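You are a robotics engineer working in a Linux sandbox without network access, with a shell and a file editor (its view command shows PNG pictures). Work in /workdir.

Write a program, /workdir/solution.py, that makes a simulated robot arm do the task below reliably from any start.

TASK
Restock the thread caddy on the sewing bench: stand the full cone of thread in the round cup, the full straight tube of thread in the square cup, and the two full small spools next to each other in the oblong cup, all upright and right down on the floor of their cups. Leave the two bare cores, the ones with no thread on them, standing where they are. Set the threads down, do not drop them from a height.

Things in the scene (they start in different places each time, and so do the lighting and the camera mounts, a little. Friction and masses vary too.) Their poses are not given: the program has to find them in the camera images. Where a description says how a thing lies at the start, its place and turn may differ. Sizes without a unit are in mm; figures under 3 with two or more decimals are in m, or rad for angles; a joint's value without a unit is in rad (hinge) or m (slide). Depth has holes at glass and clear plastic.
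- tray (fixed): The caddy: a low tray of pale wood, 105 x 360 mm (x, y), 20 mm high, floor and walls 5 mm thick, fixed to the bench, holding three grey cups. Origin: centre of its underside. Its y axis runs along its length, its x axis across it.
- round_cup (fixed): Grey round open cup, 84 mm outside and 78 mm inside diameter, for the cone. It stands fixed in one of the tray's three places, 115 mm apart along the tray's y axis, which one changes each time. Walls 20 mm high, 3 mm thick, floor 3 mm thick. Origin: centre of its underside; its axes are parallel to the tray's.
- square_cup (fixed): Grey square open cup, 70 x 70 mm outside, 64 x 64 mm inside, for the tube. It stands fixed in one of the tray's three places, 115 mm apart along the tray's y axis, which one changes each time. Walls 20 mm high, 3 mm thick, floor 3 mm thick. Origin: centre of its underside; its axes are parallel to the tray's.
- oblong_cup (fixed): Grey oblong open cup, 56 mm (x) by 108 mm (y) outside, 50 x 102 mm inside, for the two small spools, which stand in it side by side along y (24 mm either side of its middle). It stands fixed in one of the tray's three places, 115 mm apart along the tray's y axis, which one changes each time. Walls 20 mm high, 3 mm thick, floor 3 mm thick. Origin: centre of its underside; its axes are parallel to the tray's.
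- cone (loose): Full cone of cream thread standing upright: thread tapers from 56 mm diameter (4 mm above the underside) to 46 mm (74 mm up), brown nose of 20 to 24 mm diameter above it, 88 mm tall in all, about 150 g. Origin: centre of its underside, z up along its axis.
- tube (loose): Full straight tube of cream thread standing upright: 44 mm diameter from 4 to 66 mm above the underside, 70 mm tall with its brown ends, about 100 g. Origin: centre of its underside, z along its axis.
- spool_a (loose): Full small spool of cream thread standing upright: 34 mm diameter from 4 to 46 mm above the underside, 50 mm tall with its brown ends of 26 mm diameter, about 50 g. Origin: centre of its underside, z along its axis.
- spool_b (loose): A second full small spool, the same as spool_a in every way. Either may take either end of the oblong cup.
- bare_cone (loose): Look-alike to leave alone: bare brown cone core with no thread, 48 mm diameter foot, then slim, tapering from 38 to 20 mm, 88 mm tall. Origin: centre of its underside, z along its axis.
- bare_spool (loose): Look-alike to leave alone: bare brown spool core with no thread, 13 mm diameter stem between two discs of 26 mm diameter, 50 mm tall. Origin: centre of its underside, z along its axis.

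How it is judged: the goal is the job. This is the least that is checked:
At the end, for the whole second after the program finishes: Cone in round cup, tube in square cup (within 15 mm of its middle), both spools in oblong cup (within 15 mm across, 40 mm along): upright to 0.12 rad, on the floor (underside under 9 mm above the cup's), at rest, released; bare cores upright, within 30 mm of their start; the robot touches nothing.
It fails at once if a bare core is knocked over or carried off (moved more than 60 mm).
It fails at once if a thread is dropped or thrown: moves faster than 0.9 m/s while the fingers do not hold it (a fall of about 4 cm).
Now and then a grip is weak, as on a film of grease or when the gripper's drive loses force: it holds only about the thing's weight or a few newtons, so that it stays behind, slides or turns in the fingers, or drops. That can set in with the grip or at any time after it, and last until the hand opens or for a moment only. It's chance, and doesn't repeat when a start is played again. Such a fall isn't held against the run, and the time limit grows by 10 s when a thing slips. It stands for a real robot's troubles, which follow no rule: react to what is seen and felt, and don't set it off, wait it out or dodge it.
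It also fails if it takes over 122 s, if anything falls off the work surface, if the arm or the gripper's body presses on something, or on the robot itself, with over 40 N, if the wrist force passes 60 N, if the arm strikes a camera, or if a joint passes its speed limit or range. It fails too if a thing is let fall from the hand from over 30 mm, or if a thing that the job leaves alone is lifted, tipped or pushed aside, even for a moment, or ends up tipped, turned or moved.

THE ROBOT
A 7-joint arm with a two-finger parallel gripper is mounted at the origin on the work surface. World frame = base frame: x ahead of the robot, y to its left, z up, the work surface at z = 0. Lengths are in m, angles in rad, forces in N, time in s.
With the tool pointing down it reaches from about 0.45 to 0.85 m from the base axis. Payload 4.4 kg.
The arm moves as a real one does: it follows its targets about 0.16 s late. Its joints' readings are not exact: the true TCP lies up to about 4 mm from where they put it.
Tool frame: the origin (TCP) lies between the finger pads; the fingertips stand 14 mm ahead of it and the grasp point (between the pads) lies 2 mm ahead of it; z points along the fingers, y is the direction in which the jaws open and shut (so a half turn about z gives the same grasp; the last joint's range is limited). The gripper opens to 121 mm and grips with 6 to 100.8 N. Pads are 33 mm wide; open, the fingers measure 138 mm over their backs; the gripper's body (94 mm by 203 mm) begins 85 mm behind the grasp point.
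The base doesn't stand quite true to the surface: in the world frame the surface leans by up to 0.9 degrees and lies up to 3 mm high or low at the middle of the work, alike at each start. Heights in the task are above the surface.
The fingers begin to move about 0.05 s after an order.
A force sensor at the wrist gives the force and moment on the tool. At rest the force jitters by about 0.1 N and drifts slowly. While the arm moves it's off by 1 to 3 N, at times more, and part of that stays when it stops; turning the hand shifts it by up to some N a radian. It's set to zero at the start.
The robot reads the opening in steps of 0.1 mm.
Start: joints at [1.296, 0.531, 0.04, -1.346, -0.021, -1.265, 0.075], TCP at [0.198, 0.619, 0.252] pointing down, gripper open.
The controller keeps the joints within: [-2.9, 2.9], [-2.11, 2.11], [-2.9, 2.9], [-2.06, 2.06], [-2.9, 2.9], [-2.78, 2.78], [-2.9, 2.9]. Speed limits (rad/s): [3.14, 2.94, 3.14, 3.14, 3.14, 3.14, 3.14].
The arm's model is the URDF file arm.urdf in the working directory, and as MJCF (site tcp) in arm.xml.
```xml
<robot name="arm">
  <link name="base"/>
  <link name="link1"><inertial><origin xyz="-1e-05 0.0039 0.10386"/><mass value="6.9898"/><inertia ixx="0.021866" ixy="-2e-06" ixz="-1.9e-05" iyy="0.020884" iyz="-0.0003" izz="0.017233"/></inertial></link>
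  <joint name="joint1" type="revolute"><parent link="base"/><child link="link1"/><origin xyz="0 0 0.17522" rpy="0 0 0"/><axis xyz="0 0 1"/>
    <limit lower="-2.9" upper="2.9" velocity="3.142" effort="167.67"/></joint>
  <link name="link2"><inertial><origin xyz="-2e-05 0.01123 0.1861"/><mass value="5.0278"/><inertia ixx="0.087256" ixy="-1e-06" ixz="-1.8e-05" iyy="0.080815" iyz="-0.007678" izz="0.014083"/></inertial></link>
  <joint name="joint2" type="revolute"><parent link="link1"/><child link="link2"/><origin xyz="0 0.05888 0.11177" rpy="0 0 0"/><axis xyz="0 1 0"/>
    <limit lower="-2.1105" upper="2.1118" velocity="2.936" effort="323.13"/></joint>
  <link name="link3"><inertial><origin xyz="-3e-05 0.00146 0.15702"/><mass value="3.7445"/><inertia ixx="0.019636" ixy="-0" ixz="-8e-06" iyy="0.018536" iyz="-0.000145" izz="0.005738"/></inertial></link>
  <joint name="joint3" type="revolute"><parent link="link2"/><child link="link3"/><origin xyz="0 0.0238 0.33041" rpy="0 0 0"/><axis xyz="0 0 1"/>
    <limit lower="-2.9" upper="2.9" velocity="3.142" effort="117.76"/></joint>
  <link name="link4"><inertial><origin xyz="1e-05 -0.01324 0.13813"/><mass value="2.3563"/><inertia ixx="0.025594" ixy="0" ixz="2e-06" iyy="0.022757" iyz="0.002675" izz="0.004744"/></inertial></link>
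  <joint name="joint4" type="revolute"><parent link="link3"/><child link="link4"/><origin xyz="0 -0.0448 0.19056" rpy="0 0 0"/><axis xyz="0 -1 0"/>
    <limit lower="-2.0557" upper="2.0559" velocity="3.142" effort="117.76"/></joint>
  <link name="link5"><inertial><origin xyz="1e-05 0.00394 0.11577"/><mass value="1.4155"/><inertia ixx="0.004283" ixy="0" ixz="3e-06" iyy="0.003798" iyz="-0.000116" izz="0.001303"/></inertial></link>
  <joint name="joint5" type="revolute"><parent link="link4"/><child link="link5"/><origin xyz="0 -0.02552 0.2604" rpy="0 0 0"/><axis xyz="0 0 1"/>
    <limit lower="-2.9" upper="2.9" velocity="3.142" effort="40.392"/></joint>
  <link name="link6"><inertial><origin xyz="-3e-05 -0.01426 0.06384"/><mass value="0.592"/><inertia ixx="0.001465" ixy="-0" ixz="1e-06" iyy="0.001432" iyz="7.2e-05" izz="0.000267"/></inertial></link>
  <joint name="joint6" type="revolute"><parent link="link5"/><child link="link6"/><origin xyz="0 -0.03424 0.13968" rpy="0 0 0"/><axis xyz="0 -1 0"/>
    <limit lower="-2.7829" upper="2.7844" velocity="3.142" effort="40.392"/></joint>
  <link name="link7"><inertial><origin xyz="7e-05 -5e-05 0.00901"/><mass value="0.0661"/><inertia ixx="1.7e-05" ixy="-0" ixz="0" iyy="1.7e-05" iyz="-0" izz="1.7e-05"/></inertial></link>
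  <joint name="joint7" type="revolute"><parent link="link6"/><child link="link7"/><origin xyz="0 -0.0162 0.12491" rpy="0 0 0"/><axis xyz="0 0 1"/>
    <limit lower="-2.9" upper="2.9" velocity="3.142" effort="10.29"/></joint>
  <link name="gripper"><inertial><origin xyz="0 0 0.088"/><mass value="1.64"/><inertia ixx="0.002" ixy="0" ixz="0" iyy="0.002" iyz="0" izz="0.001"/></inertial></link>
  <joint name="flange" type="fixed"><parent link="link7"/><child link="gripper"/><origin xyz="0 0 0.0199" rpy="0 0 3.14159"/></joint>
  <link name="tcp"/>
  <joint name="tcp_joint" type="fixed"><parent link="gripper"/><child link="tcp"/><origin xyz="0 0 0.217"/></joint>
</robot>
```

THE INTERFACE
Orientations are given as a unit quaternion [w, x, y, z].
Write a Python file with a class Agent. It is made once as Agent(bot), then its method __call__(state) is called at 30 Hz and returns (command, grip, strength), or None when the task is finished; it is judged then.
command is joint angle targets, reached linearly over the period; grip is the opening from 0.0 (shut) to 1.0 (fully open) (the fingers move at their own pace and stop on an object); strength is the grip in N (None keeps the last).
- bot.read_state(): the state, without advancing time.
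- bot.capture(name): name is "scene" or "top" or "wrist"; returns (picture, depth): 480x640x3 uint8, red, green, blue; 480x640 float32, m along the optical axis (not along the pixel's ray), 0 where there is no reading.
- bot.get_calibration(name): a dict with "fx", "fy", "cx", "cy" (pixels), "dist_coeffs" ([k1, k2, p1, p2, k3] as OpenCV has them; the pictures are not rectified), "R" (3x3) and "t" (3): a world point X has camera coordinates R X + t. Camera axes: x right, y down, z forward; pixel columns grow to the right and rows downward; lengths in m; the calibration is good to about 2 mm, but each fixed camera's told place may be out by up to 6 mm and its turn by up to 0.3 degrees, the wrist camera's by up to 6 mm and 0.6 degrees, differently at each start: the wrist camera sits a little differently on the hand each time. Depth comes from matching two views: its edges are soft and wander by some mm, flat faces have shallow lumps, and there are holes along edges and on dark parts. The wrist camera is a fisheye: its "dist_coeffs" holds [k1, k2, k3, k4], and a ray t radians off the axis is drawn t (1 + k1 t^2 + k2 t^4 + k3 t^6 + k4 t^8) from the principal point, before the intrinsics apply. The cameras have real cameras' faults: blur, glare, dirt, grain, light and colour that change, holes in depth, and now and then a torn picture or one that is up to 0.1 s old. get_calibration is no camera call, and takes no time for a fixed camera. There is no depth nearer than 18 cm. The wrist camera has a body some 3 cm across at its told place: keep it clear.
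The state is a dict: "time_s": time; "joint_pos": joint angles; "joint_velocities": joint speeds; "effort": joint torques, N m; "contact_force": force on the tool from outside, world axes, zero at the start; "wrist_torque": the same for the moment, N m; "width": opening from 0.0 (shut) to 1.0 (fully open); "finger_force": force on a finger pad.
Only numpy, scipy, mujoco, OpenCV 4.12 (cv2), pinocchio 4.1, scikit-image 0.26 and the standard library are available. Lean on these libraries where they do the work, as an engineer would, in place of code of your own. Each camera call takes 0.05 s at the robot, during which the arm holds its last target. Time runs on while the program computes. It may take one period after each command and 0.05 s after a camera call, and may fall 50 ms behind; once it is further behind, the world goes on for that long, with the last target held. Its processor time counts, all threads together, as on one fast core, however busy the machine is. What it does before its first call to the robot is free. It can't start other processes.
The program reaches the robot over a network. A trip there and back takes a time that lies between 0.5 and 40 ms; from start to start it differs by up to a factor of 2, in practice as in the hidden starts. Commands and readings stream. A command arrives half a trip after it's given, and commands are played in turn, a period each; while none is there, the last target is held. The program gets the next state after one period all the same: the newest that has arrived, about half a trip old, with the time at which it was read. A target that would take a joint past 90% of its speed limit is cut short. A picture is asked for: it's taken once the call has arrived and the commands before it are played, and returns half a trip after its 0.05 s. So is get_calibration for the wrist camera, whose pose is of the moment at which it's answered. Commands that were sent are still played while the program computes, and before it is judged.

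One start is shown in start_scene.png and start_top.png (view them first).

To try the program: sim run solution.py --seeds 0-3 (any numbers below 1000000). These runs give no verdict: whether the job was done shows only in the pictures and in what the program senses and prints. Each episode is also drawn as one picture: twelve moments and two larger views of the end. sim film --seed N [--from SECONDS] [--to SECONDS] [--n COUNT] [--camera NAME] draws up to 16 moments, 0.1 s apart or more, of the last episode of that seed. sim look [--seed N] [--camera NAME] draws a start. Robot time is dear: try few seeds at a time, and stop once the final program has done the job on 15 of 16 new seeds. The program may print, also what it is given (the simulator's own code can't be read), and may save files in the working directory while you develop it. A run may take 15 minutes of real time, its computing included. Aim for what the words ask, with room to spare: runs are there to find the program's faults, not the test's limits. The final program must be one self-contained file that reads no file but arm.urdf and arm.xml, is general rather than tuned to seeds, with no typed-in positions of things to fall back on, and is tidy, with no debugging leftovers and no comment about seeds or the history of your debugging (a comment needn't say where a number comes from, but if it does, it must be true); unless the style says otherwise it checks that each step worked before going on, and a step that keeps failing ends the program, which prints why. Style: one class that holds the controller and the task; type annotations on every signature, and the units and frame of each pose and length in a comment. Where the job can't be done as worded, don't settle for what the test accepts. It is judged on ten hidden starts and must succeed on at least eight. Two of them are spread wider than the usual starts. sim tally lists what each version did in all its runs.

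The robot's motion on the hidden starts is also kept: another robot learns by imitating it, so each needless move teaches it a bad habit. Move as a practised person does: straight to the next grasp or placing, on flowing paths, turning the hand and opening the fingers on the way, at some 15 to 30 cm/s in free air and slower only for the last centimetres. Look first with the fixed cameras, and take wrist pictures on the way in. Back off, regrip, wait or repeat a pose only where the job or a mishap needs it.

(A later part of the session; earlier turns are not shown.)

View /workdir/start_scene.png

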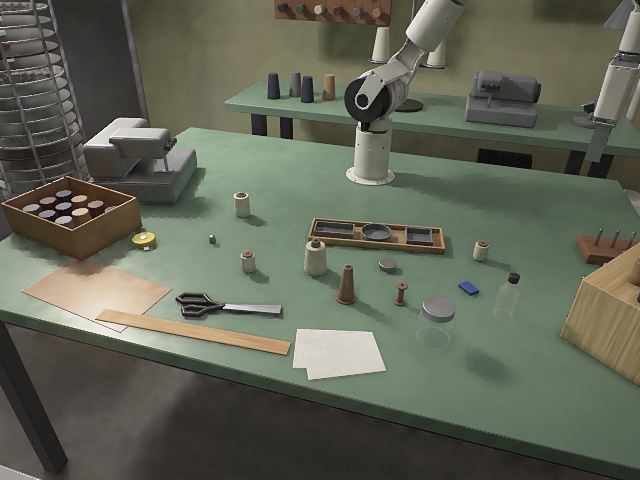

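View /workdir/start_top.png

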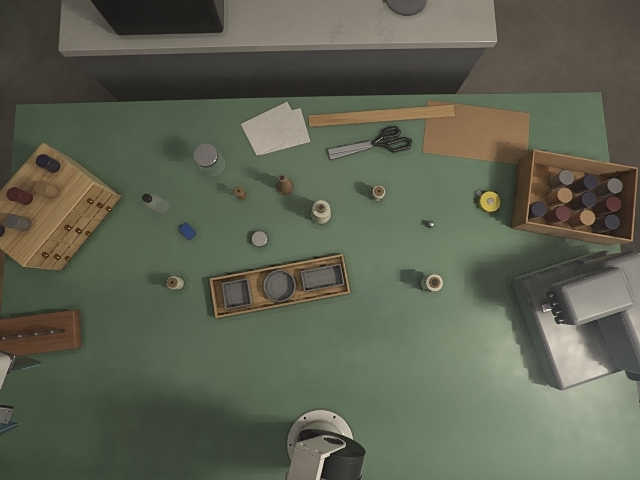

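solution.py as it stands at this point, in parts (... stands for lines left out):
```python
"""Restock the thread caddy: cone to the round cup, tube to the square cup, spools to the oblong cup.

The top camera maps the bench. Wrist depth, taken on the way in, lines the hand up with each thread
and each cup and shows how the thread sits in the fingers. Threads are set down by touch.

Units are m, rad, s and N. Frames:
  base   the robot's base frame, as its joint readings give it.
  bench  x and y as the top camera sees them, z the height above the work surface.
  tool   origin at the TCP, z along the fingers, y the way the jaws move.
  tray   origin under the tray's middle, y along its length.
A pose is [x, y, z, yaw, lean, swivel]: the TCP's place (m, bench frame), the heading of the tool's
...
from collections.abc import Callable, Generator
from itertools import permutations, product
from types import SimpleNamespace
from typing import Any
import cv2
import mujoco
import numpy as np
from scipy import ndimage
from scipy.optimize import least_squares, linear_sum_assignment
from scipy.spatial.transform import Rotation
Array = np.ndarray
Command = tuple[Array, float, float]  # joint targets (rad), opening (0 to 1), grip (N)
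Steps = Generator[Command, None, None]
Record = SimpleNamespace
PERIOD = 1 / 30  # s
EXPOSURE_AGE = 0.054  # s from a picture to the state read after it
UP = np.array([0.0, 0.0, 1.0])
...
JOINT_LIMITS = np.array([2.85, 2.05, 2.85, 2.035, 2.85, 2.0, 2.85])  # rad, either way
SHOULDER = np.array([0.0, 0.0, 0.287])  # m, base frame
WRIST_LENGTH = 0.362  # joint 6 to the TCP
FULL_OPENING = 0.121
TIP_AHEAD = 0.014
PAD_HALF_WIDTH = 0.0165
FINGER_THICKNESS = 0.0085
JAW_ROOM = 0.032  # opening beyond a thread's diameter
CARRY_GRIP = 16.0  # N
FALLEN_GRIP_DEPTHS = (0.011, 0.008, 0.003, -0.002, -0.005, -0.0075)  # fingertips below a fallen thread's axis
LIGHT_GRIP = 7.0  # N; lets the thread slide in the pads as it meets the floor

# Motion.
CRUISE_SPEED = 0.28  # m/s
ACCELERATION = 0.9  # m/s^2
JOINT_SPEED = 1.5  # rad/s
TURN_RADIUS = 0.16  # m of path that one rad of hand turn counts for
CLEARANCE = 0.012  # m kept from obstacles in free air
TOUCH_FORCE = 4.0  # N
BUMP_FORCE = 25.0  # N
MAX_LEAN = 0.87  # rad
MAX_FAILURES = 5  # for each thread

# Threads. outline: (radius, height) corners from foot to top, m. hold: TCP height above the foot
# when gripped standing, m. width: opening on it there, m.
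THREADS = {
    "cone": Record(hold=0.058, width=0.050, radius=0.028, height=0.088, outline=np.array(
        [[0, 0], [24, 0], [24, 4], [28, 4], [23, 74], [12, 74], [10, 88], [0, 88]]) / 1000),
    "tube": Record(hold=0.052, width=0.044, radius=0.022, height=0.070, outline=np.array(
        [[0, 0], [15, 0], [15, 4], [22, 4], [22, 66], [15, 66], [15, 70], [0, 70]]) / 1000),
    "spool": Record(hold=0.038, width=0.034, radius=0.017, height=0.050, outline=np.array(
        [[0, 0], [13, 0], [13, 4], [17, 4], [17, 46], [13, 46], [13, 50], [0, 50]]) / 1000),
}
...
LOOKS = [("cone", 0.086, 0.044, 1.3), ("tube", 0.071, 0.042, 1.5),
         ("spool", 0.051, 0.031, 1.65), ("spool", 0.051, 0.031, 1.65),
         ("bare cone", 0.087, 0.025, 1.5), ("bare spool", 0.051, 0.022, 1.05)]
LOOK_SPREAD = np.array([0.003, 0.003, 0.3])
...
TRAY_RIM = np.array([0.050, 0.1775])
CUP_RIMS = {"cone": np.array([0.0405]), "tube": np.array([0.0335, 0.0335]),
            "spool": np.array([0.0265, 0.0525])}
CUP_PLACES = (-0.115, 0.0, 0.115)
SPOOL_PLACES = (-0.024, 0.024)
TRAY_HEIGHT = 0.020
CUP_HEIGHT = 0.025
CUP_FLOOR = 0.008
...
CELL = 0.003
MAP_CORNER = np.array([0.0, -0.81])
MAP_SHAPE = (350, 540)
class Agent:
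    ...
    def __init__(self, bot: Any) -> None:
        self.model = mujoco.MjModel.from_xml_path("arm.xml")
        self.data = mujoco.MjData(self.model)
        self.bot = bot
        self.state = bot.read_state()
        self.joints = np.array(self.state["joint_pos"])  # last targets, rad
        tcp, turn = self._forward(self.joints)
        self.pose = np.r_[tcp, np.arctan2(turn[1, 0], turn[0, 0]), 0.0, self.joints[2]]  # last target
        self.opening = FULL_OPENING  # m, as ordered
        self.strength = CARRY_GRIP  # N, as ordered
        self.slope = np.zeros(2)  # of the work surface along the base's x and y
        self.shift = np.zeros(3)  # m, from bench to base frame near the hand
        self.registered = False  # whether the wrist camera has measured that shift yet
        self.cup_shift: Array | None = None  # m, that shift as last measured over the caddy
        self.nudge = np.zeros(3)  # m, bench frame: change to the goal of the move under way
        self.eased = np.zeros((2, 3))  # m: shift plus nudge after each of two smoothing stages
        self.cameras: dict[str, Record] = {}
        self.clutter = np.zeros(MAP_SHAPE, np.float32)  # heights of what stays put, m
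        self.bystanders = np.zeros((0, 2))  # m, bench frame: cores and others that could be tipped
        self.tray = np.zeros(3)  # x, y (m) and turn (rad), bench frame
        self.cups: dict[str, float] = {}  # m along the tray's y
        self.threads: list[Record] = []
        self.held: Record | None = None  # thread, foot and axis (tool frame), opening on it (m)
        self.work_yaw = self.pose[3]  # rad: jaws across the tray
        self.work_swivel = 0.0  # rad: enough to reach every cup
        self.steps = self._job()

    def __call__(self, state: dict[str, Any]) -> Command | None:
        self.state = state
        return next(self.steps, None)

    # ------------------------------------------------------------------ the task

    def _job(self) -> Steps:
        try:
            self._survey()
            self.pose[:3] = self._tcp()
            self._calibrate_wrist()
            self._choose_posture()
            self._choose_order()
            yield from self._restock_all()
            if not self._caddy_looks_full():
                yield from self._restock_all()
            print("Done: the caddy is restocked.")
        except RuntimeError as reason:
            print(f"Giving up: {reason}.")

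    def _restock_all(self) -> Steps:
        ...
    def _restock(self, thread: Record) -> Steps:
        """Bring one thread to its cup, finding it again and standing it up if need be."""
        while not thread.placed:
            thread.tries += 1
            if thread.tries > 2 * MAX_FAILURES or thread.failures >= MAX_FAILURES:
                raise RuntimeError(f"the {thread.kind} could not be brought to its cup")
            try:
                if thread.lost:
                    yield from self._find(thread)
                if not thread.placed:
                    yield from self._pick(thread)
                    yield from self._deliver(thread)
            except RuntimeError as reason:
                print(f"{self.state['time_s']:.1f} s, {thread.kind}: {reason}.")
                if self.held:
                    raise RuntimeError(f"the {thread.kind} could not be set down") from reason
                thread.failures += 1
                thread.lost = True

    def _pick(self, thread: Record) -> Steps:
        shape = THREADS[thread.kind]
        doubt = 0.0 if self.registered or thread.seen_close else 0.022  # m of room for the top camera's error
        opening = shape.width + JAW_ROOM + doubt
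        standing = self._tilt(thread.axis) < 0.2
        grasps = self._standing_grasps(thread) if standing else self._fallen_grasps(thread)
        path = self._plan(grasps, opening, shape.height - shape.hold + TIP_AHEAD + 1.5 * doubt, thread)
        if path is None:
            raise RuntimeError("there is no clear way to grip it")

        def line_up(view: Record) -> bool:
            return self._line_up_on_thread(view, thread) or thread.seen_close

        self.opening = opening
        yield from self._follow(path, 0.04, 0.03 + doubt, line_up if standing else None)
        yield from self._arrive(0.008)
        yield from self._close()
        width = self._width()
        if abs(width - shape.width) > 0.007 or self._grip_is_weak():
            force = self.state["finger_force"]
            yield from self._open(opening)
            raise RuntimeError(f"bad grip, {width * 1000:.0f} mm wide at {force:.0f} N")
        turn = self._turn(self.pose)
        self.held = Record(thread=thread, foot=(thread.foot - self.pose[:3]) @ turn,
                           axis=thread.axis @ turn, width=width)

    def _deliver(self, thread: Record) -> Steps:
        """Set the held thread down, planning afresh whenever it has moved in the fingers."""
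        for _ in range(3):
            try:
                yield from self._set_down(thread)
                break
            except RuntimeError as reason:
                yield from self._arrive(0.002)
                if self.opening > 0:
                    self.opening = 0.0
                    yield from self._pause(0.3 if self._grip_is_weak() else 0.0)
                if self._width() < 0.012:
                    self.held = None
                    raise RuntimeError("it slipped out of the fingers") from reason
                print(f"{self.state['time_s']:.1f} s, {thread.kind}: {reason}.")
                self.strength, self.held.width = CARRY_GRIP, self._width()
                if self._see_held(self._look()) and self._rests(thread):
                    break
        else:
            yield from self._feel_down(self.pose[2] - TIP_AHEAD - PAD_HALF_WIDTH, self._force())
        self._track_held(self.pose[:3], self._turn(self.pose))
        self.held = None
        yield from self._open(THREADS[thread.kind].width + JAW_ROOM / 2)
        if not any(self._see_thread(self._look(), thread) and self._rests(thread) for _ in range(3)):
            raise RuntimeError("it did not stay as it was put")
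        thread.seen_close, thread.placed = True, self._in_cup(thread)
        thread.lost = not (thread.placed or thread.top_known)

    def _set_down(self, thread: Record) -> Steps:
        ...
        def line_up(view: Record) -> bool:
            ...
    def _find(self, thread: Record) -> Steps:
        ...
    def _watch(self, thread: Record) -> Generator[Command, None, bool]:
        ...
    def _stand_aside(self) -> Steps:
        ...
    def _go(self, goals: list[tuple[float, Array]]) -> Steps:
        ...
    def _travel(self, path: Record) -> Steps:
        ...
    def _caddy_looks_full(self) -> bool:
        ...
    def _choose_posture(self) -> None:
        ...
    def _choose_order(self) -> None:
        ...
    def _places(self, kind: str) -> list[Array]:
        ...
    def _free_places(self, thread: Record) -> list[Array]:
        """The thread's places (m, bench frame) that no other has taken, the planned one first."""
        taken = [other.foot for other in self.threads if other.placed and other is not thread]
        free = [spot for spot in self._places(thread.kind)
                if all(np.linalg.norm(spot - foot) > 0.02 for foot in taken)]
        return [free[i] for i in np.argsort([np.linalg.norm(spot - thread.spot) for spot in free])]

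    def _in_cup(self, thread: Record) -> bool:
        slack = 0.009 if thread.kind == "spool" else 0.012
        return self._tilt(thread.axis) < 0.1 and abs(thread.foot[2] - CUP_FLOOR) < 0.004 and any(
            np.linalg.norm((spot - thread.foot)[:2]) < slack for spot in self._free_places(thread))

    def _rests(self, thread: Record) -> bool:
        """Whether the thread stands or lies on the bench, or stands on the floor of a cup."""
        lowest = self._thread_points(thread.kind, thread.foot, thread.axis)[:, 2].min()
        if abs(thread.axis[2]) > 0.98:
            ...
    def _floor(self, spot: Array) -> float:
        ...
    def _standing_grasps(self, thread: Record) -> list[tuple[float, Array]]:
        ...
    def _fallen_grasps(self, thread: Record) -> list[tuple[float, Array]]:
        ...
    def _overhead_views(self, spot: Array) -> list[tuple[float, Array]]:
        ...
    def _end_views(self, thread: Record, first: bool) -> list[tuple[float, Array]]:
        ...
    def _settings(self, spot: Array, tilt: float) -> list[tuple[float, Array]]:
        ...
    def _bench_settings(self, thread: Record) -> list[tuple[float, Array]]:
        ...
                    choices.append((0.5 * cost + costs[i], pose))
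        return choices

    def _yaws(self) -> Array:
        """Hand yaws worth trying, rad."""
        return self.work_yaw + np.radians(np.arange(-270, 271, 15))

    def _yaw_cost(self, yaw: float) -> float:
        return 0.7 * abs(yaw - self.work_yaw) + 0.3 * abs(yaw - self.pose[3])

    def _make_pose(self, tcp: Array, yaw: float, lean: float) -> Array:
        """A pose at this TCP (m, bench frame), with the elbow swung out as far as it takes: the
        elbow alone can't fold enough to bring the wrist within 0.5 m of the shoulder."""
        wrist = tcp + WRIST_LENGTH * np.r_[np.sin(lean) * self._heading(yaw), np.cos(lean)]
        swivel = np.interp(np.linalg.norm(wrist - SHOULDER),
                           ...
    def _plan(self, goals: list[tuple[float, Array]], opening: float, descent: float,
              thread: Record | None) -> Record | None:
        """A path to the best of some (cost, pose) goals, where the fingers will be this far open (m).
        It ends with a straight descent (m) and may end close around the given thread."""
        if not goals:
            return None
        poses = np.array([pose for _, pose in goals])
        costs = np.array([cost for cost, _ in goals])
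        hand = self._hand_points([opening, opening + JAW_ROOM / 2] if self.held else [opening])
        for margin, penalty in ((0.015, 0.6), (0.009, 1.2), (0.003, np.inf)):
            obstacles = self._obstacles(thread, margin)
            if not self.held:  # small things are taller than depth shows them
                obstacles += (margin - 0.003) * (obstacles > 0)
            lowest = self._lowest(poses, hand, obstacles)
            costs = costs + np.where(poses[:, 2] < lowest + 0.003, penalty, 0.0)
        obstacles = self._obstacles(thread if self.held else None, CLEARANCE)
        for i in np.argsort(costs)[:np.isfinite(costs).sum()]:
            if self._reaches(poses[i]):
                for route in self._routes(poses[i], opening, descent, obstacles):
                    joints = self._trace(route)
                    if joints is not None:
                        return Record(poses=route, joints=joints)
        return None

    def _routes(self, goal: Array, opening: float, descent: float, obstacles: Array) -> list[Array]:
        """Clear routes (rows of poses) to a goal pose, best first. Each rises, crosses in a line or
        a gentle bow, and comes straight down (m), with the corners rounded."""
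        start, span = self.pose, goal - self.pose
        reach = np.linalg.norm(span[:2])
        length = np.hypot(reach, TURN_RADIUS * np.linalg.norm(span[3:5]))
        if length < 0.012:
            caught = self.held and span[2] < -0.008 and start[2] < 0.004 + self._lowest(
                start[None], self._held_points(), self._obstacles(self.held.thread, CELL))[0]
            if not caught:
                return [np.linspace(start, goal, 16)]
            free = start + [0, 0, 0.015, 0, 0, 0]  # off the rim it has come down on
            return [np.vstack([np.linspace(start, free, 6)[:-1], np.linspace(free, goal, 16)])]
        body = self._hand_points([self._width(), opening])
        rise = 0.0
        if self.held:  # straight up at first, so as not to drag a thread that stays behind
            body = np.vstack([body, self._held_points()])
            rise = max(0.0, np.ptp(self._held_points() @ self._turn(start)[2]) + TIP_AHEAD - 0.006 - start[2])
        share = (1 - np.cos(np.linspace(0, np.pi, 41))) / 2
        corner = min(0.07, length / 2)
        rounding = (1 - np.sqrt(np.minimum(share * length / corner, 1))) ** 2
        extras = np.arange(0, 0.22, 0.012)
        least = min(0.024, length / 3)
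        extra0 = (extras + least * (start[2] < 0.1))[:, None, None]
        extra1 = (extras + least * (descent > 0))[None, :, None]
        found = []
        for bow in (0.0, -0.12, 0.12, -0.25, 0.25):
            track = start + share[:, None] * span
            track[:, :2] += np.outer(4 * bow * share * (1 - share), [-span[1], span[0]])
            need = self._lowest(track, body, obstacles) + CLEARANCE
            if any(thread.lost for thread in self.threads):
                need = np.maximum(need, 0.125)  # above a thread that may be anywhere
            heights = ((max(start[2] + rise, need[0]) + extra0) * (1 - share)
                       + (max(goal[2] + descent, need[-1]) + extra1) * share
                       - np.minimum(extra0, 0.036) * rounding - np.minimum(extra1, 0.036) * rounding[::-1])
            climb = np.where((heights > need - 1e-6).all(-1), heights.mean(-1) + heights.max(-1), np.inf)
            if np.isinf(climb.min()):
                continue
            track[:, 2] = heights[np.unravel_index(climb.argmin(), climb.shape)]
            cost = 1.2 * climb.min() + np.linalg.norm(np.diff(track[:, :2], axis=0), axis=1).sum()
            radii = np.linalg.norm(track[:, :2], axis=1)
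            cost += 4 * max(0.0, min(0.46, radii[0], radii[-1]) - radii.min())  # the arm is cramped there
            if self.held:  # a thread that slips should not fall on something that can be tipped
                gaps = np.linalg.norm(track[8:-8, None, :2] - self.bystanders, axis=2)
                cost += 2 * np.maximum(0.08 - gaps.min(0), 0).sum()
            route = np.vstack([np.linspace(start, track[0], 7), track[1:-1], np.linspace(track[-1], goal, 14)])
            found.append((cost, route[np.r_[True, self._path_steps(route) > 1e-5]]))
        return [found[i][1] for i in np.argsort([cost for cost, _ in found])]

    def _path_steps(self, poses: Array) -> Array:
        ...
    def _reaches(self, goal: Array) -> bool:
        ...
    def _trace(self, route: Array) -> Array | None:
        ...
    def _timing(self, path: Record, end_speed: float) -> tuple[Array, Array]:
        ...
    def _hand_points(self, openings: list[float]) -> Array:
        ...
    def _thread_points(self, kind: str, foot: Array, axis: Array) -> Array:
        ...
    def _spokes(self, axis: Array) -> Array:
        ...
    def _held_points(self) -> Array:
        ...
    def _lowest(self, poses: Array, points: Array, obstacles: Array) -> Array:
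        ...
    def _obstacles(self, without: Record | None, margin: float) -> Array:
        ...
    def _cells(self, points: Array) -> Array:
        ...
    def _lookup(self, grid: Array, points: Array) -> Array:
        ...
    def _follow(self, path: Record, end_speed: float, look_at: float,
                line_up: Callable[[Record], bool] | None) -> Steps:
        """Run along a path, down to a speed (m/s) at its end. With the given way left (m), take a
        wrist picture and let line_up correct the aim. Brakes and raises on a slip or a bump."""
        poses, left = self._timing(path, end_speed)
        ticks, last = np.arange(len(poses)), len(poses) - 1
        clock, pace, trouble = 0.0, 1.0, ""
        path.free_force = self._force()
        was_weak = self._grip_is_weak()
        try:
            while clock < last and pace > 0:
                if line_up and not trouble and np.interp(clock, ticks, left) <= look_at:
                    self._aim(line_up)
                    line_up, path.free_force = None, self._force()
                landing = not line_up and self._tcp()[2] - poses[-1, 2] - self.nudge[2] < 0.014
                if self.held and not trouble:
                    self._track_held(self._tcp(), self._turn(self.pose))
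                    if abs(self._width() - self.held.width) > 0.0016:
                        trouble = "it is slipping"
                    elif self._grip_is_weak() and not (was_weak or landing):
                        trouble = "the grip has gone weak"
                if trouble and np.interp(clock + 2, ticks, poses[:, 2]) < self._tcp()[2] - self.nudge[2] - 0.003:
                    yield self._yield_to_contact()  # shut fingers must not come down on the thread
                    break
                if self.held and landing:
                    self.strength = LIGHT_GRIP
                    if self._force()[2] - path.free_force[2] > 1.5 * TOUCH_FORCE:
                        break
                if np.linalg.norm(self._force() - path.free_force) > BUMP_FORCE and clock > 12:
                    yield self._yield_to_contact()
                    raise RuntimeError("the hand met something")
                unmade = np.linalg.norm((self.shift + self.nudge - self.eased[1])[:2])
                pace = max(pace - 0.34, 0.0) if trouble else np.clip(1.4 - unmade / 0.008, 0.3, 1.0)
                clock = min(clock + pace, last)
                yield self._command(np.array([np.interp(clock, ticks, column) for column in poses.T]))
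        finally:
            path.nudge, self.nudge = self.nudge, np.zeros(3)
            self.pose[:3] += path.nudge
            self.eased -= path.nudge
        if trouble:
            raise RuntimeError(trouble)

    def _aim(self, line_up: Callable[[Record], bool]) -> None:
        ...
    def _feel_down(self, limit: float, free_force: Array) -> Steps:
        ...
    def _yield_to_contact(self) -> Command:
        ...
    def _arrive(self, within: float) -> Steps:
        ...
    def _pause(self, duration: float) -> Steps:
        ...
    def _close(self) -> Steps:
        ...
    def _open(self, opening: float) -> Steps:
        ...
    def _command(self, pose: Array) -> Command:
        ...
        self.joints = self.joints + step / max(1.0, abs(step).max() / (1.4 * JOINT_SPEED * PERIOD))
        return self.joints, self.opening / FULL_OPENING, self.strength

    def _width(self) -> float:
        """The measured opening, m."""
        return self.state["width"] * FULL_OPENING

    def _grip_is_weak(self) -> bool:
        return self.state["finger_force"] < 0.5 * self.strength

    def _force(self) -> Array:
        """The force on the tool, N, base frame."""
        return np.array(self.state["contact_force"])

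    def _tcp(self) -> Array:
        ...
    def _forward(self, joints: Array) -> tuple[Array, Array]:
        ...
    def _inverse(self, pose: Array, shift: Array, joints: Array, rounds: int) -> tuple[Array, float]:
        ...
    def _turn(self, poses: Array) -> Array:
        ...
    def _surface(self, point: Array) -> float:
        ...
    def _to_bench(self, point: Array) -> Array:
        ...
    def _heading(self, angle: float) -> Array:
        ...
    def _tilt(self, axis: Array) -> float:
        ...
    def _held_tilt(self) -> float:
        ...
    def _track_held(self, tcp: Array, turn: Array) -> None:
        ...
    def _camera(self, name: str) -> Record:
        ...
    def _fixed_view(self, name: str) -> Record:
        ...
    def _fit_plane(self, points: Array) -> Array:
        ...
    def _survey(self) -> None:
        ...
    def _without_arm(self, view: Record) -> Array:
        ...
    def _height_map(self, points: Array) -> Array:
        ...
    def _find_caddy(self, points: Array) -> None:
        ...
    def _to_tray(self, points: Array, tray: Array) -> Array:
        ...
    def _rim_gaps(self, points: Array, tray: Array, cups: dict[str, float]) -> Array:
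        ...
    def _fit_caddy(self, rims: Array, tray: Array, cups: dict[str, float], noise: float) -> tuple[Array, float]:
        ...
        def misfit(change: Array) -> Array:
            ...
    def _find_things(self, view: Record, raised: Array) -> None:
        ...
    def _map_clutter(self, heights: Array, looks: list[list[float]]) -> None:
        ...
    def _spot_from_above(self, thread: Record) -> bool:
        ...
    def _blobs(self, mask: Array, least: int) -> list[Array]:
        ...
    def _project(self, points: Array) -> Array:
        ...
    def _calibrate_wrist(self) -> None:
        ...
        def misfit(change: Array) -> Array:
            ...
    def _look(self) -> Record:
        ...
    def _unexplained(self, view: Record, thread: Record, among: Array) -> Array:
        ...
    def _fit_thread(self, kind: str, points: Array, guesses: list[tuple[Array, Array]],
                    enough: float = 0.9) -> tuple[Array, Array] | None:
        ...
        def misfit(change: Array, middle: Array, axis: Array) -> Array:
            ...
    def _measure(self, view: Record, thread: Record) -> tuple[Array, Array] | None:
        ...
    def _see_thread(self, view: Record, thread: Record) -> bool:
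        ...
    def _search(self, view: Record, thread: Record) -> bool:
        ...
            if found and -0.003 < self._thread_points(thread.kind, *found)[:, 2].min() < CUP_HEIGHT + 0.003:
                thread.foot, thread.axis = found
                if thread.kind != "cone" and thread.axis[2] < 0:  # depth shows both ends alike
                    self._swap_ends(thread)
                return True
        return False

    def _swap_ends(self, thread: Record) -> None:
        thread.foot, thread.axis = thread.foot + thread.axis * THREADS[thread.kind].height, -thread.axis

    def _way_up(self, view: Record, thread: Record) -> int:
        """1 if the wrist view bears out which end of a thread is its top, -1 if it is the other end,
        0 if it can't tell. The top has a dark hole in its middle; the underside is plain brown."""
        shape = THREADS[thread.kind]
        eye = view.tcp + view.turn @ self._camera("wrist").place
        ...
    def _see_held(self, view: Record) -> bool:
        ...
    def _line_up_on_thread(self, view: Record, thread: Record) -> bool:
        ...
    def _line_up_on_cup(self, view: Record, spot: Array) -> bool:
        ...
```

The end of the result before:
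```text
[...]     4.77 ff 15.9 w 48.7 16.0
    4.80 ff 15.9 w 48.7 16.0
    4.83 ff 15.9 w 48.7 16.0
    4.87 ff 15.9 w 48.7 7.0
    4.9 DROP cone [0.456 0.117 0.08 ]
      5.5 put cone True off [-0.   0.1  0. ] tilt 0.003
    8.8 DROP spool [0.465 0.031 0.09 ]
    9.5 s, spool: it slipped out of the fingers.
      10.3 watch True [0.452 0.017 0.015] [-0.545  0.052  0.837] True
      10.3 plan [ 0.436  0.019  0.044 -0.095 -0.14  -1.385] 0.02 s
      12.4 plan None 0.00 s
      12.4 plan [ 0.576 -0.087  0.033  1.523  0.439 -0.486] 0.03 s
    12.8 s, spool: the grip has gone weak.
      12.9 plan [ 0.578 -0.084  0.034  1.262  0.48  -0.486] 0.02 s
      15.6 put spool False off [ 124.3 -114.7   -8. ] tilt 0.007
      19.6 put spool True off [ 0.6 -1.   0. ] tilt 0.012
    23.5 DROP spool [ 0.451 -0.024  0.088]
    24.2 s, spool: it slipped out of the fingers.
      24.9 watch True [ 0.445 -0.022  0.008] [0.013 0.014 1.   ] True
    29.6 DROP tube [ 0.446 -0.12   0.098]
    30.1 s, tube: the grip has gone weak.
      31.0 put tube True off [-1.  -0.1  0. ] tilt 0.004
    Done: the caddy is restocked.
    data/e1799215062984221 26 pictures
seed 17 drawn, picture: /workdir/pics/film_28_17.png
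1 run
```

```bash
cd /workdir; python - <<'E'
s=open('solution.py').read()
def rep(a,b):
    global s
    assert s.count(a)==1,(s.count(a),a); s=s.replace(a,b)
rep('''and each cup and shows how the thread sits in the fingers. Threads are set down by touch.
''','''and each cup and shows how the thread sits in the fingers. Threads are set down by touch. One that
slips is found again and, if it has fallen over, stood up on the bench before it goes to its cup.
''')
rep('''CARRY_GRIP = 16.0  # N
FALLEN_GRIP_DEPTHS = (0.011, 0.008, 0.003, -0.002, -0.005, -0.0075)  # fingertips below a fallen thread's axis
''','''EMPTY_WIDTH = 0.012  # jaws closer than this hold nothing
FALLEN_GRIP_DEPTHS = (0.011, 0.008, 0.003, -0.002, -0.005, -0.0075)  # fingertips below a fallen thread's axis
CARRY_GRIP = 16.0  # N
''')
rep("if self._width() < 0.012:","if self._width() < EMPTY_WIDTH:")
rep("MAX_FAILURES = 5  # for each thread\n","MAX_FAILURES = 5  # for each thread\nMAX_TRIES = 10  # for each thread, counting the moves that stand it up\n")
rep("thread.tries > 2 * MAX_FAILURES","thread.tries > MAX_TRIES")
rep("# when gripped standing, m. width: opening on it there, m.","# when gripped standing, m. width: opening on it there, m. radius (the largest) and height: m.")
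rep("        self.threads: list[Record] = []\n","""        # Each thread: kind; foot and axis, and the spot meant for it (m, bench frame); whether it is
        # placed, lost, seen_close by the wrist camera, and has its top_known; tries and failures.
        self.threads: list[Record] = []
""")
rep('''        reach = np.linalg.norm(span[:2])
        length = np.hypot(reach, TURN''','''        length = np.hypot(np.linalg.norm(span[:2]), TURN''')
rep('''    def _job(self) -> Steps:
''','''    def _job(self) -> Steps:
        """Look, restock, and check the result; print why if it can't be done."""
''')
rep('''    def _pick(self, thread: Record) -> Steps:
''','''    def _pick(self, thread: Record) -> Steps:
        """Go to a thread and grip it, checking the grip's width and force."""
''')
rep('''whenever it has moved in the fingers."""''','''whenever it has moved in the fingers, and
        check that it stays put. The last resort is to feel for whatever is under it."""''')
rep('''    def _in_cup(self, thread: Record) -> bool:
        slack = 0.009 if thread.kind == "spool" else 0.012
''','''    def _in_cup(self, thread: Record) -> bool:
        """Whether the thread stands upright in its place on the floor of its cup."""
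        slack = 0.009 if thread.kind == "spool" else 0.012  # m
''')
rep('''    def _yaw_cost(self, yaw: float) -> float:
''','''    def _yaw_cost(self, yaw: float) -> float:
        """How much turning of the hand (rad) a yaw (rad) brings, now and later."""
''')
rep('''    def _swap_ends(self, thread: Record) -> None:
''','''    def _swap_ends(self, thread: Record) -> None:
        """Take the thread's other end for its top."""
''')
rep('''    def _grip_is_weak(self) -> bool:
''','''    def _grip_is_weak(self) -> bool:
        """Whether the pads press with far less force than ordered."""
''')
rep('''        """A path to the best of some (cost, pose) goals, where the fingers will be this far open (m).
        It ends with a straight descent (m) and may end close around the given thread."""''','''        """A path (rows of poses and of joint angles) to the best of some (cost, pose) goals, where the
        fingers will be this far open (m). It ends with a straight descent (m) and may end close around
        the given thread. Goals with little room around the hand cost more."""''')
rep('''let line_up correct the aim. Brakes and raises on a slip or a bump."""''','''let line_up correct the aim. Brakes and raises on a slip or a bump. Notes on
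        the path the correction made (m, bench frame) and the force in free air (N, base frame)."""''')
rep("        share = (1 - np.cos(np.linspace(0, np.pi, 41))) / 2\n","        share = (1 - np.cos(np.linspace(0, np.pi, 41))) / 2  # of the way across\n")
rep("        extras = np.arange(0, 0.22, 0.012)\n","        extras = np.arange(0, 0.22, 0.012)  # m to climb beyond the least height, tried at either end\n")
open('solution.py','w').write(s)
E
sed -n '/def _fixed_view/,$p' solution.py; python - <<'E'
import ast
t=ast.parse(open('/workdir/solution.py').read())
print('classes',[n.name for n in ast.walk(t) if isinstance(n,ast.ClassDef)])
F=[n for n in ast.walk(t) if isinstance(n,ast.FunctionDef)]
print('unannotated',[f.name for f in F if f.returns is None or any(a.annotation is None and a.arg!='self' for a in f.args.args)])
src=open('/workdir/solution.py').read()
print('unused',[f.name for f in F if src.count(f.name)<2],[n.targets[0].id for n in t.body if isinstance(n,ast.Assign) and src.count(n.targets[0].id)<2], max(map(len,src.split('\n'))))
E
```

```text
    def _fixed_view(self, name: str) -> Record:
        """A fixed camera's picture and depth (m), each pixel's point (m, bench frame; height -1
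        where there is no reading) and the surface's slope."""
        camera = self._camera(name)
        picture, depth = self.bot.capture(name)
        points = camera.rays * depth[..., None] + camera.place
        sample = points[::4, ::4].reshape(-1, 3)
        work = (abs(sample[:, 0] - 0.55) < 0.3) & (abs(sample[:, 1]) < 0.45) & (abs(sample[:, 2]) < 0.04)
        plane = self._fit_plane(sample[work])
        points[..., 2] -= points[..., :2] @ plane[:2] + plane[2]
        points[depth == 0, 2] = -1.0
        return Record(picture=picture, depth=depth, points=points, slope=plane[:2])

    def _fit_plane(self, points: Array) -> Array:
        """(a, b, c) of the plane z = a x + b y + c that most of the points (m) lie in."""
        if len(points) < 100:
            raise RuntimeError("the camera does not show the bench")
        terms = np.c_[points[:, :2], np.ones(len(points))]
        plane = np.array([0, 0, np.median(points[:, 2])])
        for band in (0.008, 0.004, 0.003, 0.002):
            near = abs(points[:, 2] - terms @ plane) < band
            plane = np.linalg.lstsq(terms[near], points[near, 2], rcond=None)[0]
        return plane

    def _survey(self) -> None:
        """Find the caddy, the threads and everything in the way with the top camera."""
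        for attempt in range(4):
            try:
                view = self._fixed_view("top")
                self.slope = view.slope
                raised = self._without_arm(view) & (view.points[..., 2] > 0.006)
                self._find_caddy(view.points[raised])
                self._find_things(view, raised)
                return
            except RuntimeError:
                if attempt == 3:
                    raise

    def _without_arm(self, view: Record) -> Array:
        """Mask of the pixels of a fixed view that lie on the map and don't show the robot."""
        tcp, _ = self._forward(self.state["joint_pos"])
        chain = np.vstack([np.zeros(3), self.data.xpos[2:], tcp])
        high = view.points[..., 2] > 0.11
        points = view.points[high]
        close = np.zeros(len(points), bool)
        for start, end in zip(chain, chain[1:]):
            share = np.clip((points - start) @ (end - start) / np.sum((end - start) ** 2), 0, 1)
            close |= np.linalg.norm(points - start - share[:, None] * (end - start), axis=1) < 0.12
        arm = np.zeros(high.shape, np.uint8)
        arm[high] = close
        inside = view.points[..., :2] - MAP_CORNER
        return ((cv2.dilate(arm, np.ones((13, 13), np.uint8)) == 0)
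                & (inside > 0).all(-1) & (inside < CELL * np.array(MAP_SHAPE)).all(-1))

    def _height_map(self, points: Array) -> Array:
        """Map of the highest of the points (m, bench frame) over each cell."""
        heights = np.zeros(MAP_SHAPE, np.float32)
        np.maximum.at(heights, tuple(self._cells(points).T), points[:, 2].astype(np.float32))
        return heights

    def _find_caddy(self, points: Array) -> None:
        """Locate the tray and tell the order of its cups from raised points (m, bench frame)."""
        heights = self._height_map(points)
        low = np.where(heights < 0.03, np.minimum(heights, 0.012), -0.004).astype(np.float32)
        low = cv2.resize(low, None, fx=0.5, fy=0.5, interpolation=cv2.INTER_AREA)
        offsets = np.stack(np.mgrid[-36:37, -36:37], -1).reshape(-1, 2) * 2 * CELL
        best = -np.inf
        for angle in np.radians(np.arange(-90, 90, 5)):
            beyond = (abs(self._to_tray(offsets, np.array([0, 0, angle]))) - TRAY_RIM).max(1)
            template = np.select([beyond < -0.007, beyond < 0.005, beyond < 0.022], [0.4, 1.0, -1.0])
            match = cv2.matchTemplate(low, template.reshape(73, 73).astype(np.float32), cv2.TM_CCORR)
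            if match.max() > best:
                cell = np.array(np.unravel_index(match.argmax(), match.shape))
                best, tray = match.max(), np.r_[(cell + 36.25) * 2 * CELL + MAP_CORNER, angle]
        rims = points[(points[:, 2] > 0.0125) & (points[:, 2] < 0.03)]
        rims = rims[(abs(self._to_tray(rims, tray)) < TRAY_RIM + 0.02).all(1)]
        if len(rims) < 300:
            raise RuntimeError("the top camera does not show the tray")
        tray, _ = self._fit_caddy(rims, tray, {}, 0.003)
        orders = [dict(zip(CUP_RIMS, places)) for places in permutations(CUP_PLACES)]
        misses = [np.minimum(self._rim_gaps(rims, tray, cups), 0.008).mean() for cups in orders]
        self.cups = orders[np.argmin(misses)]
        self.tray, share = self._fit_caddy(rims, tray, self.cups, 0.003)
        if share < 0.75:
            raise RuntimeError("the top camera does not show the cups clearly")

    def _to_tray(self, points: Array, tray: Array) -> Array:
        """x and y in the tray frame (m) of points in the bench frame, for a tray at (x, y, turn)."""
        cos, sin = self._heading(tray[2])
        return (points[:, :2] - tray[:2]) @ np.array([[cos, -sin], [sin, cos]])

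    def _rim_gaps(self, points: Array, tray: Array, cups: dict[str, float]) -> Array:
        """Level distance (m) of points (m, bench frame) from the nearest wall of tray or cups."""
        local = self._to_tray(points, tray)
        gaps = abs((abs(local) - TRAY_RIM).max(1))
        for kind, place in cups.items():
            around = abs(local - [0, place])
            if kind == "cone":
                around = np.linalg.norm(around, axis=1, keepdims=True)
            gaps = np.minimum(gaps, abs((around - CUP_RIMS[kind]).max(1)))
        return gaps

    def _fit_caddy(self, rims: Array, tray: Array, cups: dict[str, float], noise: float) -> tuple[Array, float]:
        """Refine the tray's (x, y, turn) on rim points (m, bench frame) of a given noise (m).
        Also gives the share of the points that fit."""
        rims = rims[::len(rims) // 900 + 1]

        def misfit(change: Array) -> Array:
            return np.r_[self._rim_gaps(rims, tray + change, cups), change * [0.1, 0.1, 0.05]]

        fit = least_squares(misfit, np.zeros(3), loss="cauchy", f_scale=noise, x_scale=[1, 1, 6], max_nfev=20)
        return tray + fit.x, np.mean(fit.fun[:-3] < 2 * noise)

    def _find_things(self, view: Record, raised: Array) -> None:
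        """Tell the threads from the cores and other standing things, and map what stays put."""
        points, green = view.points[raised], view.picture[raised][:, 1].astype(float)
        areas = (view.depth[raised] / self._camera("top").lens[0, 0]) ** 2
        heights = self._height_map(points)
        smooth = cv2.GaussianBlur(cv2.dilate(heights, np.ones((2, 2), np.uint8)), (0, 0), 2.0)
        peaks = np.argwhere((smooth == ndimage.maximum_filter(smooth, 15)) & (smooth > 0.03)) * CELL + MAP_CORNER
        centres, looks = [], []
        for centre in peaks[(abs(np.linalg.norm(peaks, axis=1) - 0.62) < 0.32) & (abs(peaks[:, 1]) < 0.56)]:
            near = np.flatnonzero((abs(points[:, :2] - centre) < 0.06).all(1))
            own = np.linalg.norm(points[near, :2] - centre, axis=1) < 0.02
            top = np.percentile(points[near[own], 2], 95)
            near = near[points[near, 2] > 0.7 * top]
            for _ in range(3):
                away = np.linalg.norm(points[near, :2] - centre, axis=1)
                upper = near[away < 0.032]
                centre = points[upper, :2].mean(0)
            crowded = np.sum((away > 0.034) & (away < 0.044)) > 60
            if not crowded and all(np.linalg.norm(centre - other) > 0.03 for other in centres):
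                median, bright = np.percentile(green[upper], [50, 90])
                centres.append(centre)
                looks.append([top, 2 * np.sqrt(areas[upper].sum() / np.pi), bright / max(median, 1)])
        if len(centres) < len(LOOKS):
            raise RuntimeError("the top camera does not show all the threads and cores")
        expected = np.array([look[1:] for look in LOOKS])
        unlike = (((expected[:, None] - np.array(looks)) / LOOK_SPREAD) ** 2).sum(-1)
        matches = linear_sum_assignment(np.minimum(unlike, 60))[1][:4]
        if unlike[range(4), matches].max() > 25:
            raise RuntimeError("the top camera does not show all four threads")
        self.threads = [Record(kind=look[0], foot=np.r_[centres[i], 0.0], axis=UP, spot=None, placed=False,
                               lost=False, seen_close=False, top_known=True, tries=0, failures=0)
                        for look, i in zip(LOOKS, matches)]
        others = [i for i in range(len(centres)) if i not in matches]
        self.bystanders = np.array([centres[i] for i in others])
        self._map_clutter(heights, [looks[i] for i in others])

    def _map_clutter(self, heights: Array, looks: list[list[float]]) -> None:
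        """Clear a height map (m) of noise and threads, and draw in the caddy and the bystanders,
        given their heights and widths (m): depth misses thin walls, glass and feet."""
        heights = cv2.morphologyEx(cv2.dilate(heights, np.ones((2, 2), np.uint8)), cv2.MORPH_OPEN,
                                   np.ones((3, 3), np.uint8))
        spots = np.stack(np.indices(MAP_SHAPE), -1).reshape(-1, 2) * CELL + MAP_CORNER
        flat = heights.reshape(-1)
        for thread in self.threads:
            flat[np.hypot(*(spots - thread.foot[:2]).T) < THREADS[thread.kind].radius + 0.014] = 0.0
        beyond = (abs(self._to_tray(spots, self.tray)) - TRAY_RIM).max(1)
        caddy = np.flatnonzero(beyond < 0.008)
        walls = self._rim_gaps(spots[caddy], self.tray, self.cups) < 0.003
        flat[caddy] = np.where(walls, np.where(beyond[caddy] < -0.004, CUP_HEIGHT, TRAY_HEIGHT),
                               CUP_FLOOR * (beyond[caddy] < 0))
        for centre, (top, width, _) in zip(self.bystanders, looks):
            disc = np.hypot(*(spots - centre).T) < max(width / 2 + 0.003, 0.022 if top > 0.07 else 0.016)
            flat[disc] = np.maximum(flat[disc], top)
        self.clutter = heights

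    def _spot_from_above(self, thread: Record) -> bool:
        """Put a lost thread at the largest new thing that the top camera shows, if there is one."""
        view = self._fixed_view("top")
        heights = view.points[..., 2]
        known = self._lookup(self._obstacles(thread, 0.009), view.points)
        new = (self._without_arm(view) & (heights < 0.11) & (heights > np.maximum(known + 0.008, 0.022))
               & (np.linalg.norm(view.points[..., :2] - [0.55, 0.0], axis=2) < 0.55))
        for blob in self._blobs(new, 60):
            middle = view.points[blob][:, :2].mean(0)
            if np.linalg.norm(view.points[blob][:, :2] - middle, axis=1).max() < 0.06:
                thread.foot = np.r_[middle, 0.0]
                return True
        return False

    def _blobs(self, mask: Array, least: int) -> list[Array]:
        """Masks of the three largest patches of a mask that have at least so many pixels."""
        labels, _ = ndimage.label(cv2.morphologyEx(mask.astype(np.uint8), cv2.MORPH_CLOSE, np.ones((3, 3), np.uint8)))
        sizes = np.bincount(labels[mask], minlength=1)
        return [mask & (labels == label) for label in np.argsort(-sizes)[:3] if sizes[label] >= least]

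    # ------------------------------------------------------------------ the wrist camera

    def _project(self, points: Array) -> Array:
        """Wrist picture pixels (column, row) of points (m, tool frame)."""
        camera = self._camera("wrist")
        seen = (points - camera.place) @ camera.turn
        flat = (seen[:, :2] / seen[:, 2:]).reshape(-1, 1, 2)
        return cv2.fisheye.distortPoints(flat, camera.lens, camera.bend).reshape(-1, 2)

    def _calibrate_wrist(self) -> None:
        """Correct the wrist camera's place on the hand from where the open fingers show."""
        camera = self._camera("wrist")
        picture = np.sqrt(cv2.GaussianBlur(self.bot.capture("wrist")[0].astype(np.float32), (0, 0), 0.7) + 4)
        slides = np.stack(np.mgrid[-18:18.1:0.5, -18:19], -1).reshape(-1, 1, 2)  # pixels
        tips, seen = [], []
        for side in (-1, 1):
            inner, outer = side * self._width() / 2, side * (self._width() / 2 + FINGER_THICKNESS)
            pad = self._project(np.linspace([0.0, inner, TIP_AHEAD], [0.014, inner, TIP_AHEAD], 12))
            back = self._project(np.linspace([0.016, outer, 0.011], [0.016, outer, -0.02], 12))
            edge = np.vstack([pad, back])
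            outward = np.repeat([[-side, 0.0], [side * 0.6, -0.8]], 12, axis=0)
            inside, outside, *bench = (
                cv2.remap(picture, (edge + slides + outward * reach).astype(np.float32), None, cv2.INTER_LINEAR)
                for reach in (-1.2, 1.2, 4, 7, 10))
            unlike = [np.tanh(np.linalg.norm(strip - np.array(bench), axis=3) / 1.5) for strip in (inside, outside)]
            score = (unlike[0] - unlike[1]).mean((0, 2))
            tips.append([0.014, inner, TIP_AHEAD])
            seen.append(self._project(np.array(tips[-1:]))[0] + slides[score.argmax(), 0])

        def misfit(change: Array) -> Array:
            return (self._project(np.array(tips) - change) - seen).ravel()

        fit = least_squares(misfit, np.zeros(3))
        if abs(fit.fun).max() < 3 and np.linalg.norm(fit.x) < 0.011:
            camera.place = camera.place + fit.x
        else:
            print("The fingers do not show clearly: using the wrist camera's told place.")

    def _look(self) -> Record:
        """A wrist view, levelled on the bench it shows: the picture, each point in the tool and the
        bench frame (m), which of them are off the fingers, the TCP (m) and the tool's rotation in the
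        bench frame, and how much higher (m) the bench shows than expected."""
        camera = self._camera("wrist")
        before = self.bot.read_state()
        picture, depth = self.bot.capture("wrist")
        self.state = after = self.bot.read_state()
        blend = EXPOSURE_AGE / 2 / max(after["time_s"] - before["time_s"], EXPOSURE_AGE)
        rates = (1 - blend) * np.array(after["joint_velocities"]) + blend * np.array(before["joint_velocities"])
        tcp, turn = self._forward(after["joint_pos"] - EXPOSURE_AGE * rates)
        tcp = self._to_bench(tcp)
        depth = depth[::2, ::2]
        tool = camera.rays * depth[..., None] + camera.place
        sample = tool[::3, ::3][depth[::3, ::3] > 0] @ turn.T
        plane = self._fit_plane(sample[(abs(sample[:, 2] + tcp[2]) < 0.03) & (abs(sample[:, :2]) < 0.3).all(1)])
        turn = Rotation.from_rotvec([-plane[1], plane[0], 0]).as_matrix() @ turn
        rise, tcp[2] = tcp[2] + plane[2], -plane[2]
        jaws = [min(before["width"], after["width"]), max(before["width"], after["width"])]
        fingers = ((tool[..., 2] < TIP_AHEAD + 0.005) & (abs(tool[..., 0]) < PAD_HALF_WIDTH + 0.004)
                   & (abs(tool[..., 1]) > jaws[0] * FULL_OPENING / 2 - 0.003)
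                   & (abs(tool[..., 1]) < jaws[1] * FULL_OPENING / 2 + FINGER_THICKNESS + 0.005))
        return Record(picture=picture, tool=tool, points=tool @ turn.T + tcp, usable=(depth > 0) & ~fingers,
                      tcp=tcp, turn=turn, rise=rise)

    def _unexplained(self, view: Record, thread: Record, among: Array) -> Array:
        """Mask of those points of a wrist view that stand above all that is known but one thread."""
        among = among & view.usable & (view.points[..., 2] > 0.005)
        points = view.points[among]
        among[among] = points[:, 2] > self._lookup(self._obstacles(thread, 0.006), points) + 0.005
        return among

    def _fit_thread(self, kind: str, points: Array, guesses: list[tuple[Array, Array]],
                    enough: float = 0.9) -> tuple[Array, Array] | None:
        """A thread's foot (m) and axis from points on it (m), all in one frame, starting from some
        (foot, axis) guesses until a large enough share of the points fits. None if the points don't
        look like that thread."""
        if len(points) < 120:
            return None
        points = points[::len(points) // 250 + 1]
        outline, half = THREADS[kind].outline, THREADS[kind].height / 2
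        corners, edges = outline[:-1], np.diff(outline, axis=0)

        def misfit(change: Array, middle: Array, axis: Array) -> Array:
            axis = axis + change[3:] / half
            axis = axis / np.linalg.norm(axis)
            offsets = points - middle - change[:3]
            along = offsets @ axis
            radial = np.sqrt(np.maximum((offsets ** 2).sum(1) - along ** 2, 0))
            out, up = radial[:, None] - corners[:, 0], along[:, None] + half - corners[:, 1]
            share = np.clip((out * edges[:, 0] + up * edges[:, 1]) / (edges ** 2).sum(1), 0, 1)
            gaps = np.hypot(out - share * edges[:, 0], up - share * edges[:, 1]).min(1)
            return np.concatenate([gaps, 0.1 * change])

        best = None
        for foot, axis in guesses:
            middle = foot + half * axis
            fit = least_squares(misfit, np.zeros(6), args=(middle, axis), loss="soft_l1", f_scale=0.001,
                                x_scale=0.01, max_nfev=16, ftol=2e-3)
            if best is None or fit.cost < best.cost:
                axis = axis + fit.x[3:] / half
                best = Record(cost=fit.cost, middle=middle + fit.x[:3], axis=axis / np.linalg.norm(axis),
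                              share=np.mean(fit.fun[:-6] < 0.0015))
            if best.share > enough:
                break
        return (best.middle - half * best.axis, best.axis) if best.share > 0.75 else None

    def _measure(self, view: Record, thread: Record) -> tuple[Array, Array] | None:
        """Foot (m) and axis, bench frame, of a free thread that is about where it is thought to be."""
        shape = THREADS[thread.kind]
        middle = thread.foot + thread.axis * shape.height / 2
        near = (abs(view.points[..., :2] - middle[:2]) < 0.06).all(-1)
        blobs = self._blobs(self._unexplained(view, thread, near), 120)
        if not blobs:
            return None
        points = view.points[blobs[np.argmin([np.linalg.norm(view.points[b].mean(0) - middle) for b in blobs])]]
        guesses = [(thread.foot, thread.axis)]
        if self._tilt(thread.axis) < 0.2:
            top = points[points[:, 2] > np.percentile(points[:, 2], 98) - 0.008]
            guesses.insert(0, (np.r_[top[:, :2].mean(0), thread.foot[2]], UP))
        return self._fit_thread(thread.kind, points, guesses)

    def _see_thread(self, view: Record, thread: Record) -> bool:
        """Update a free thread's foot and axis from a wrist view, if it shows there."""
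        found = self._measure(view, thread)
        if found:
            thread.foot, thread.axis = found
            floor = self._floor(thread.foot)
            if self._tilt(thread.axis) < 0.06 and abs(thread.foot[2] - floor) < 0.005:
                thread.foot[2] = floor
        return bool(found)

    def _search(self, view: Record, thread: Record) -> bool:
        """Look for a thread anywhere in a wrist view and in any attitude."""
        shape = THREADS[thread.kind]
        lying = [np.r_[self._heading(bearing), 0.0] for bearing in np.arange(8) * np.pi / 4]
        axes = [UP, *lying, *((axis + UP) / np.sqrt(2) for axis in lying), -UP]
        for blob in self._blobs(self._unexplained(view, thread, view.points[..., 2] < 0.13), 150):
            points = view.points[blob]
            top = np.percentile(points[:, 2], 98)
            guesses = []
            for axis in axes:
                below = shape.height / 2 * abs(axis[2]) + shape.radius * np.hypot(*axis[:2])
                guesses.append((np.r_[points[:, :2].mean(0), top - below] - axis * shape.height / 2, axis))
            found = self._fit_thread(thread.kind, points, guesses, 0.98)
            if found and -0.003 < self._thread_points(thread.kind, *found)[:, 2].min() < CUP_HEIGHT + 0.003:
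                thread.foot, thread.axis = found
                if thread.kind != "cone" and thread.axis[2] < 0:  # depth shows both ends alike
                    self._swap_ends(thread)
                return True
        return False

    def _swap_ends(self, thread: Record) -> None:
        """Take the thread's other end for its top."""
        thread.foot, thread.axis = thread.foot + thread.axis * THREADS[thread.kind].height, -thread.axis

    def _way_up(self, view: Record, thread: Record) -> int:
        """1 if the wrist view bears out which end of a thread is its top, -1 if it is the other end,
        0 if it can't tell. The top has a dark hole in its middle; the underside is plain brown."""
        shape = THREADS[thread.kind]
        eye = view.tcp + view.turn @ self._camera("wrist").place
        side = 1 if thread.axis @ (eye - thread.foot - thread.axis * shape.height / 2) > 0 else -1
        end = thread.foot + thread.axis * shape.height * (side > 0)
        spokes = self._spokes(thread.axis)
        samples = np.vstack([end + radius * spokes for radius in (0.001, 0.003, 0.0095)])
        pixels = self._project((samples - view.tcp) @ view.turn).astype(np.float32)[None]
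        shown = cv2.remap(view.points.astype(np.float32), pixels / 2, None, cv2.INTER_NEAREST)[0]
        if (abs(thread.axis @ (eye - end)) < 0.35 * np.linalg.norm(eye - end)
                or np.mean(np.linalg.norm(shown - samples, axis=1) < 0.008) < 0.4):
            return 0
        if thread.kind == "cone":
            return 1  # its shape shows the way up once an end is in view
        middle, ring = np.split(cv2.remap(view.picture, pixels, None, cv2.INTER_LINEAR)[0].sum(1), [2 * len(spokes)])
        if np.median(ring) < 20:
            return 0
        darkness = np.percentile(middle, 30) / np.median(ring)
        return side if darkness < 0.65 else -side if darkness > 0.82 else 0

    def _see_held(self, view: Record) -> bool:
        """Update how the held thread sits in the hand, if the wrist view shows it."""
        held = self.held
        between = (abs(view.tool[..., 1]) < self._width() / 2) & (abs(view.tool[..., ::2]) < 0.08).all(-1)
        blobs = self._blobs(self._unexplained(view, held.thread, between), 120)
        if not blobs:
            return False
        guesses = [(turn.apply(held.foot + slide * UP), turn.apply(held.axis))
                   for turn in Rotation.from_euler("y", [[0], [0.5], [-0.5], [1.1], [-1.1]])
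                   for slide in (0.0, 0.015)]
        points, shape = view.tool[blobs[0]], THREADS[held.thread.kind]
        found = self._fit_thread(held.thread.kind, points, guesses)
        if not found:
            return False
        held.foot, held.axis = found
        along = (points - held.foot) @ held.axis
        radial = np.linalg.norm(points - held.foot - np.outer(along, held.axis), axis=1)
        inset = np.interp(along, shape.outline[3:5, 1], shape.outline[3:5, 0]) - radial
        if np.mean(inset > 0.003) < 0.05:  # no end face shows: go by the lower edge of the thread
            held.foot = held.foot + held.axis * (np.percentile(along[abs(inset) < 0.002], 1.5) - 0.005)
        self._track_held(view.tcp, view.turn)
        return True

    def _line_up_on_thread(self, view: Record, thread: Record) -> bool:
        """Shift the bench frame so that a standing thread is where the wrist view shows it."""
        found = self._measure(view, thread)
        if not found or self._tilt(found[1]) > 0.25:
            return False
        hold = THREADS[thread.kind].hold
        error = (found[0] + hold * found[1] - thread.foot - hold * thread.axis)[:2]
        if np.linalg.norm(error) > 0.025:
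            return False
        self.shift[:2] += error
        return True

    def _line_up_on_cup(self, view: Record, spot: Array) -> bool:
        """Shift the bench frame so that a spot in a cup (m, bench frame) is where the view shows it."""
        rims = view.points[view.usable & (abs(view.points[..., 2] - 0.023) < 0.006)]
        rims = rims[(self._rim_gaps(rims, self.tray, self.cups) < 0.018)
                    & (np.linalg.norm(rims[:, :2] - spot[:2], axis=1) < 0.16)]
        if len(rims) < 100:
            return False
        starts = [self.tray + [dx, dy, 0] for dx, dy in product(np.linspace(-0.012, 0.012, 7), repeat=2)]
        few = rims[::len(rims) // 300 + 1]
        misses = [np.minimum(self._rim_gaps(few, start, self.cups), 0.005).mean()
                  + 0.005 * np.linalg.norm(start - self.tray) for start in starts]
        tray, share = self._fit_caddy(rims, starts[np.argmin(misses)], self.cups, 0.0015)
        error = (self._to_tray(spot[None], self.tray) - self._to_tray(spot[None], tray))[0]
        if share < 0.6 or np.linalg.norm(error) > 0.02:
            return False
        self.shift[:2] += error[0] * self._heading(tray[2]) + error[1] * self._heading(tray[2] + np.pi / 2)
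        return True
classes ['Agent']
unannotated []
unused ['__init__', '__call__'] [] 120
```

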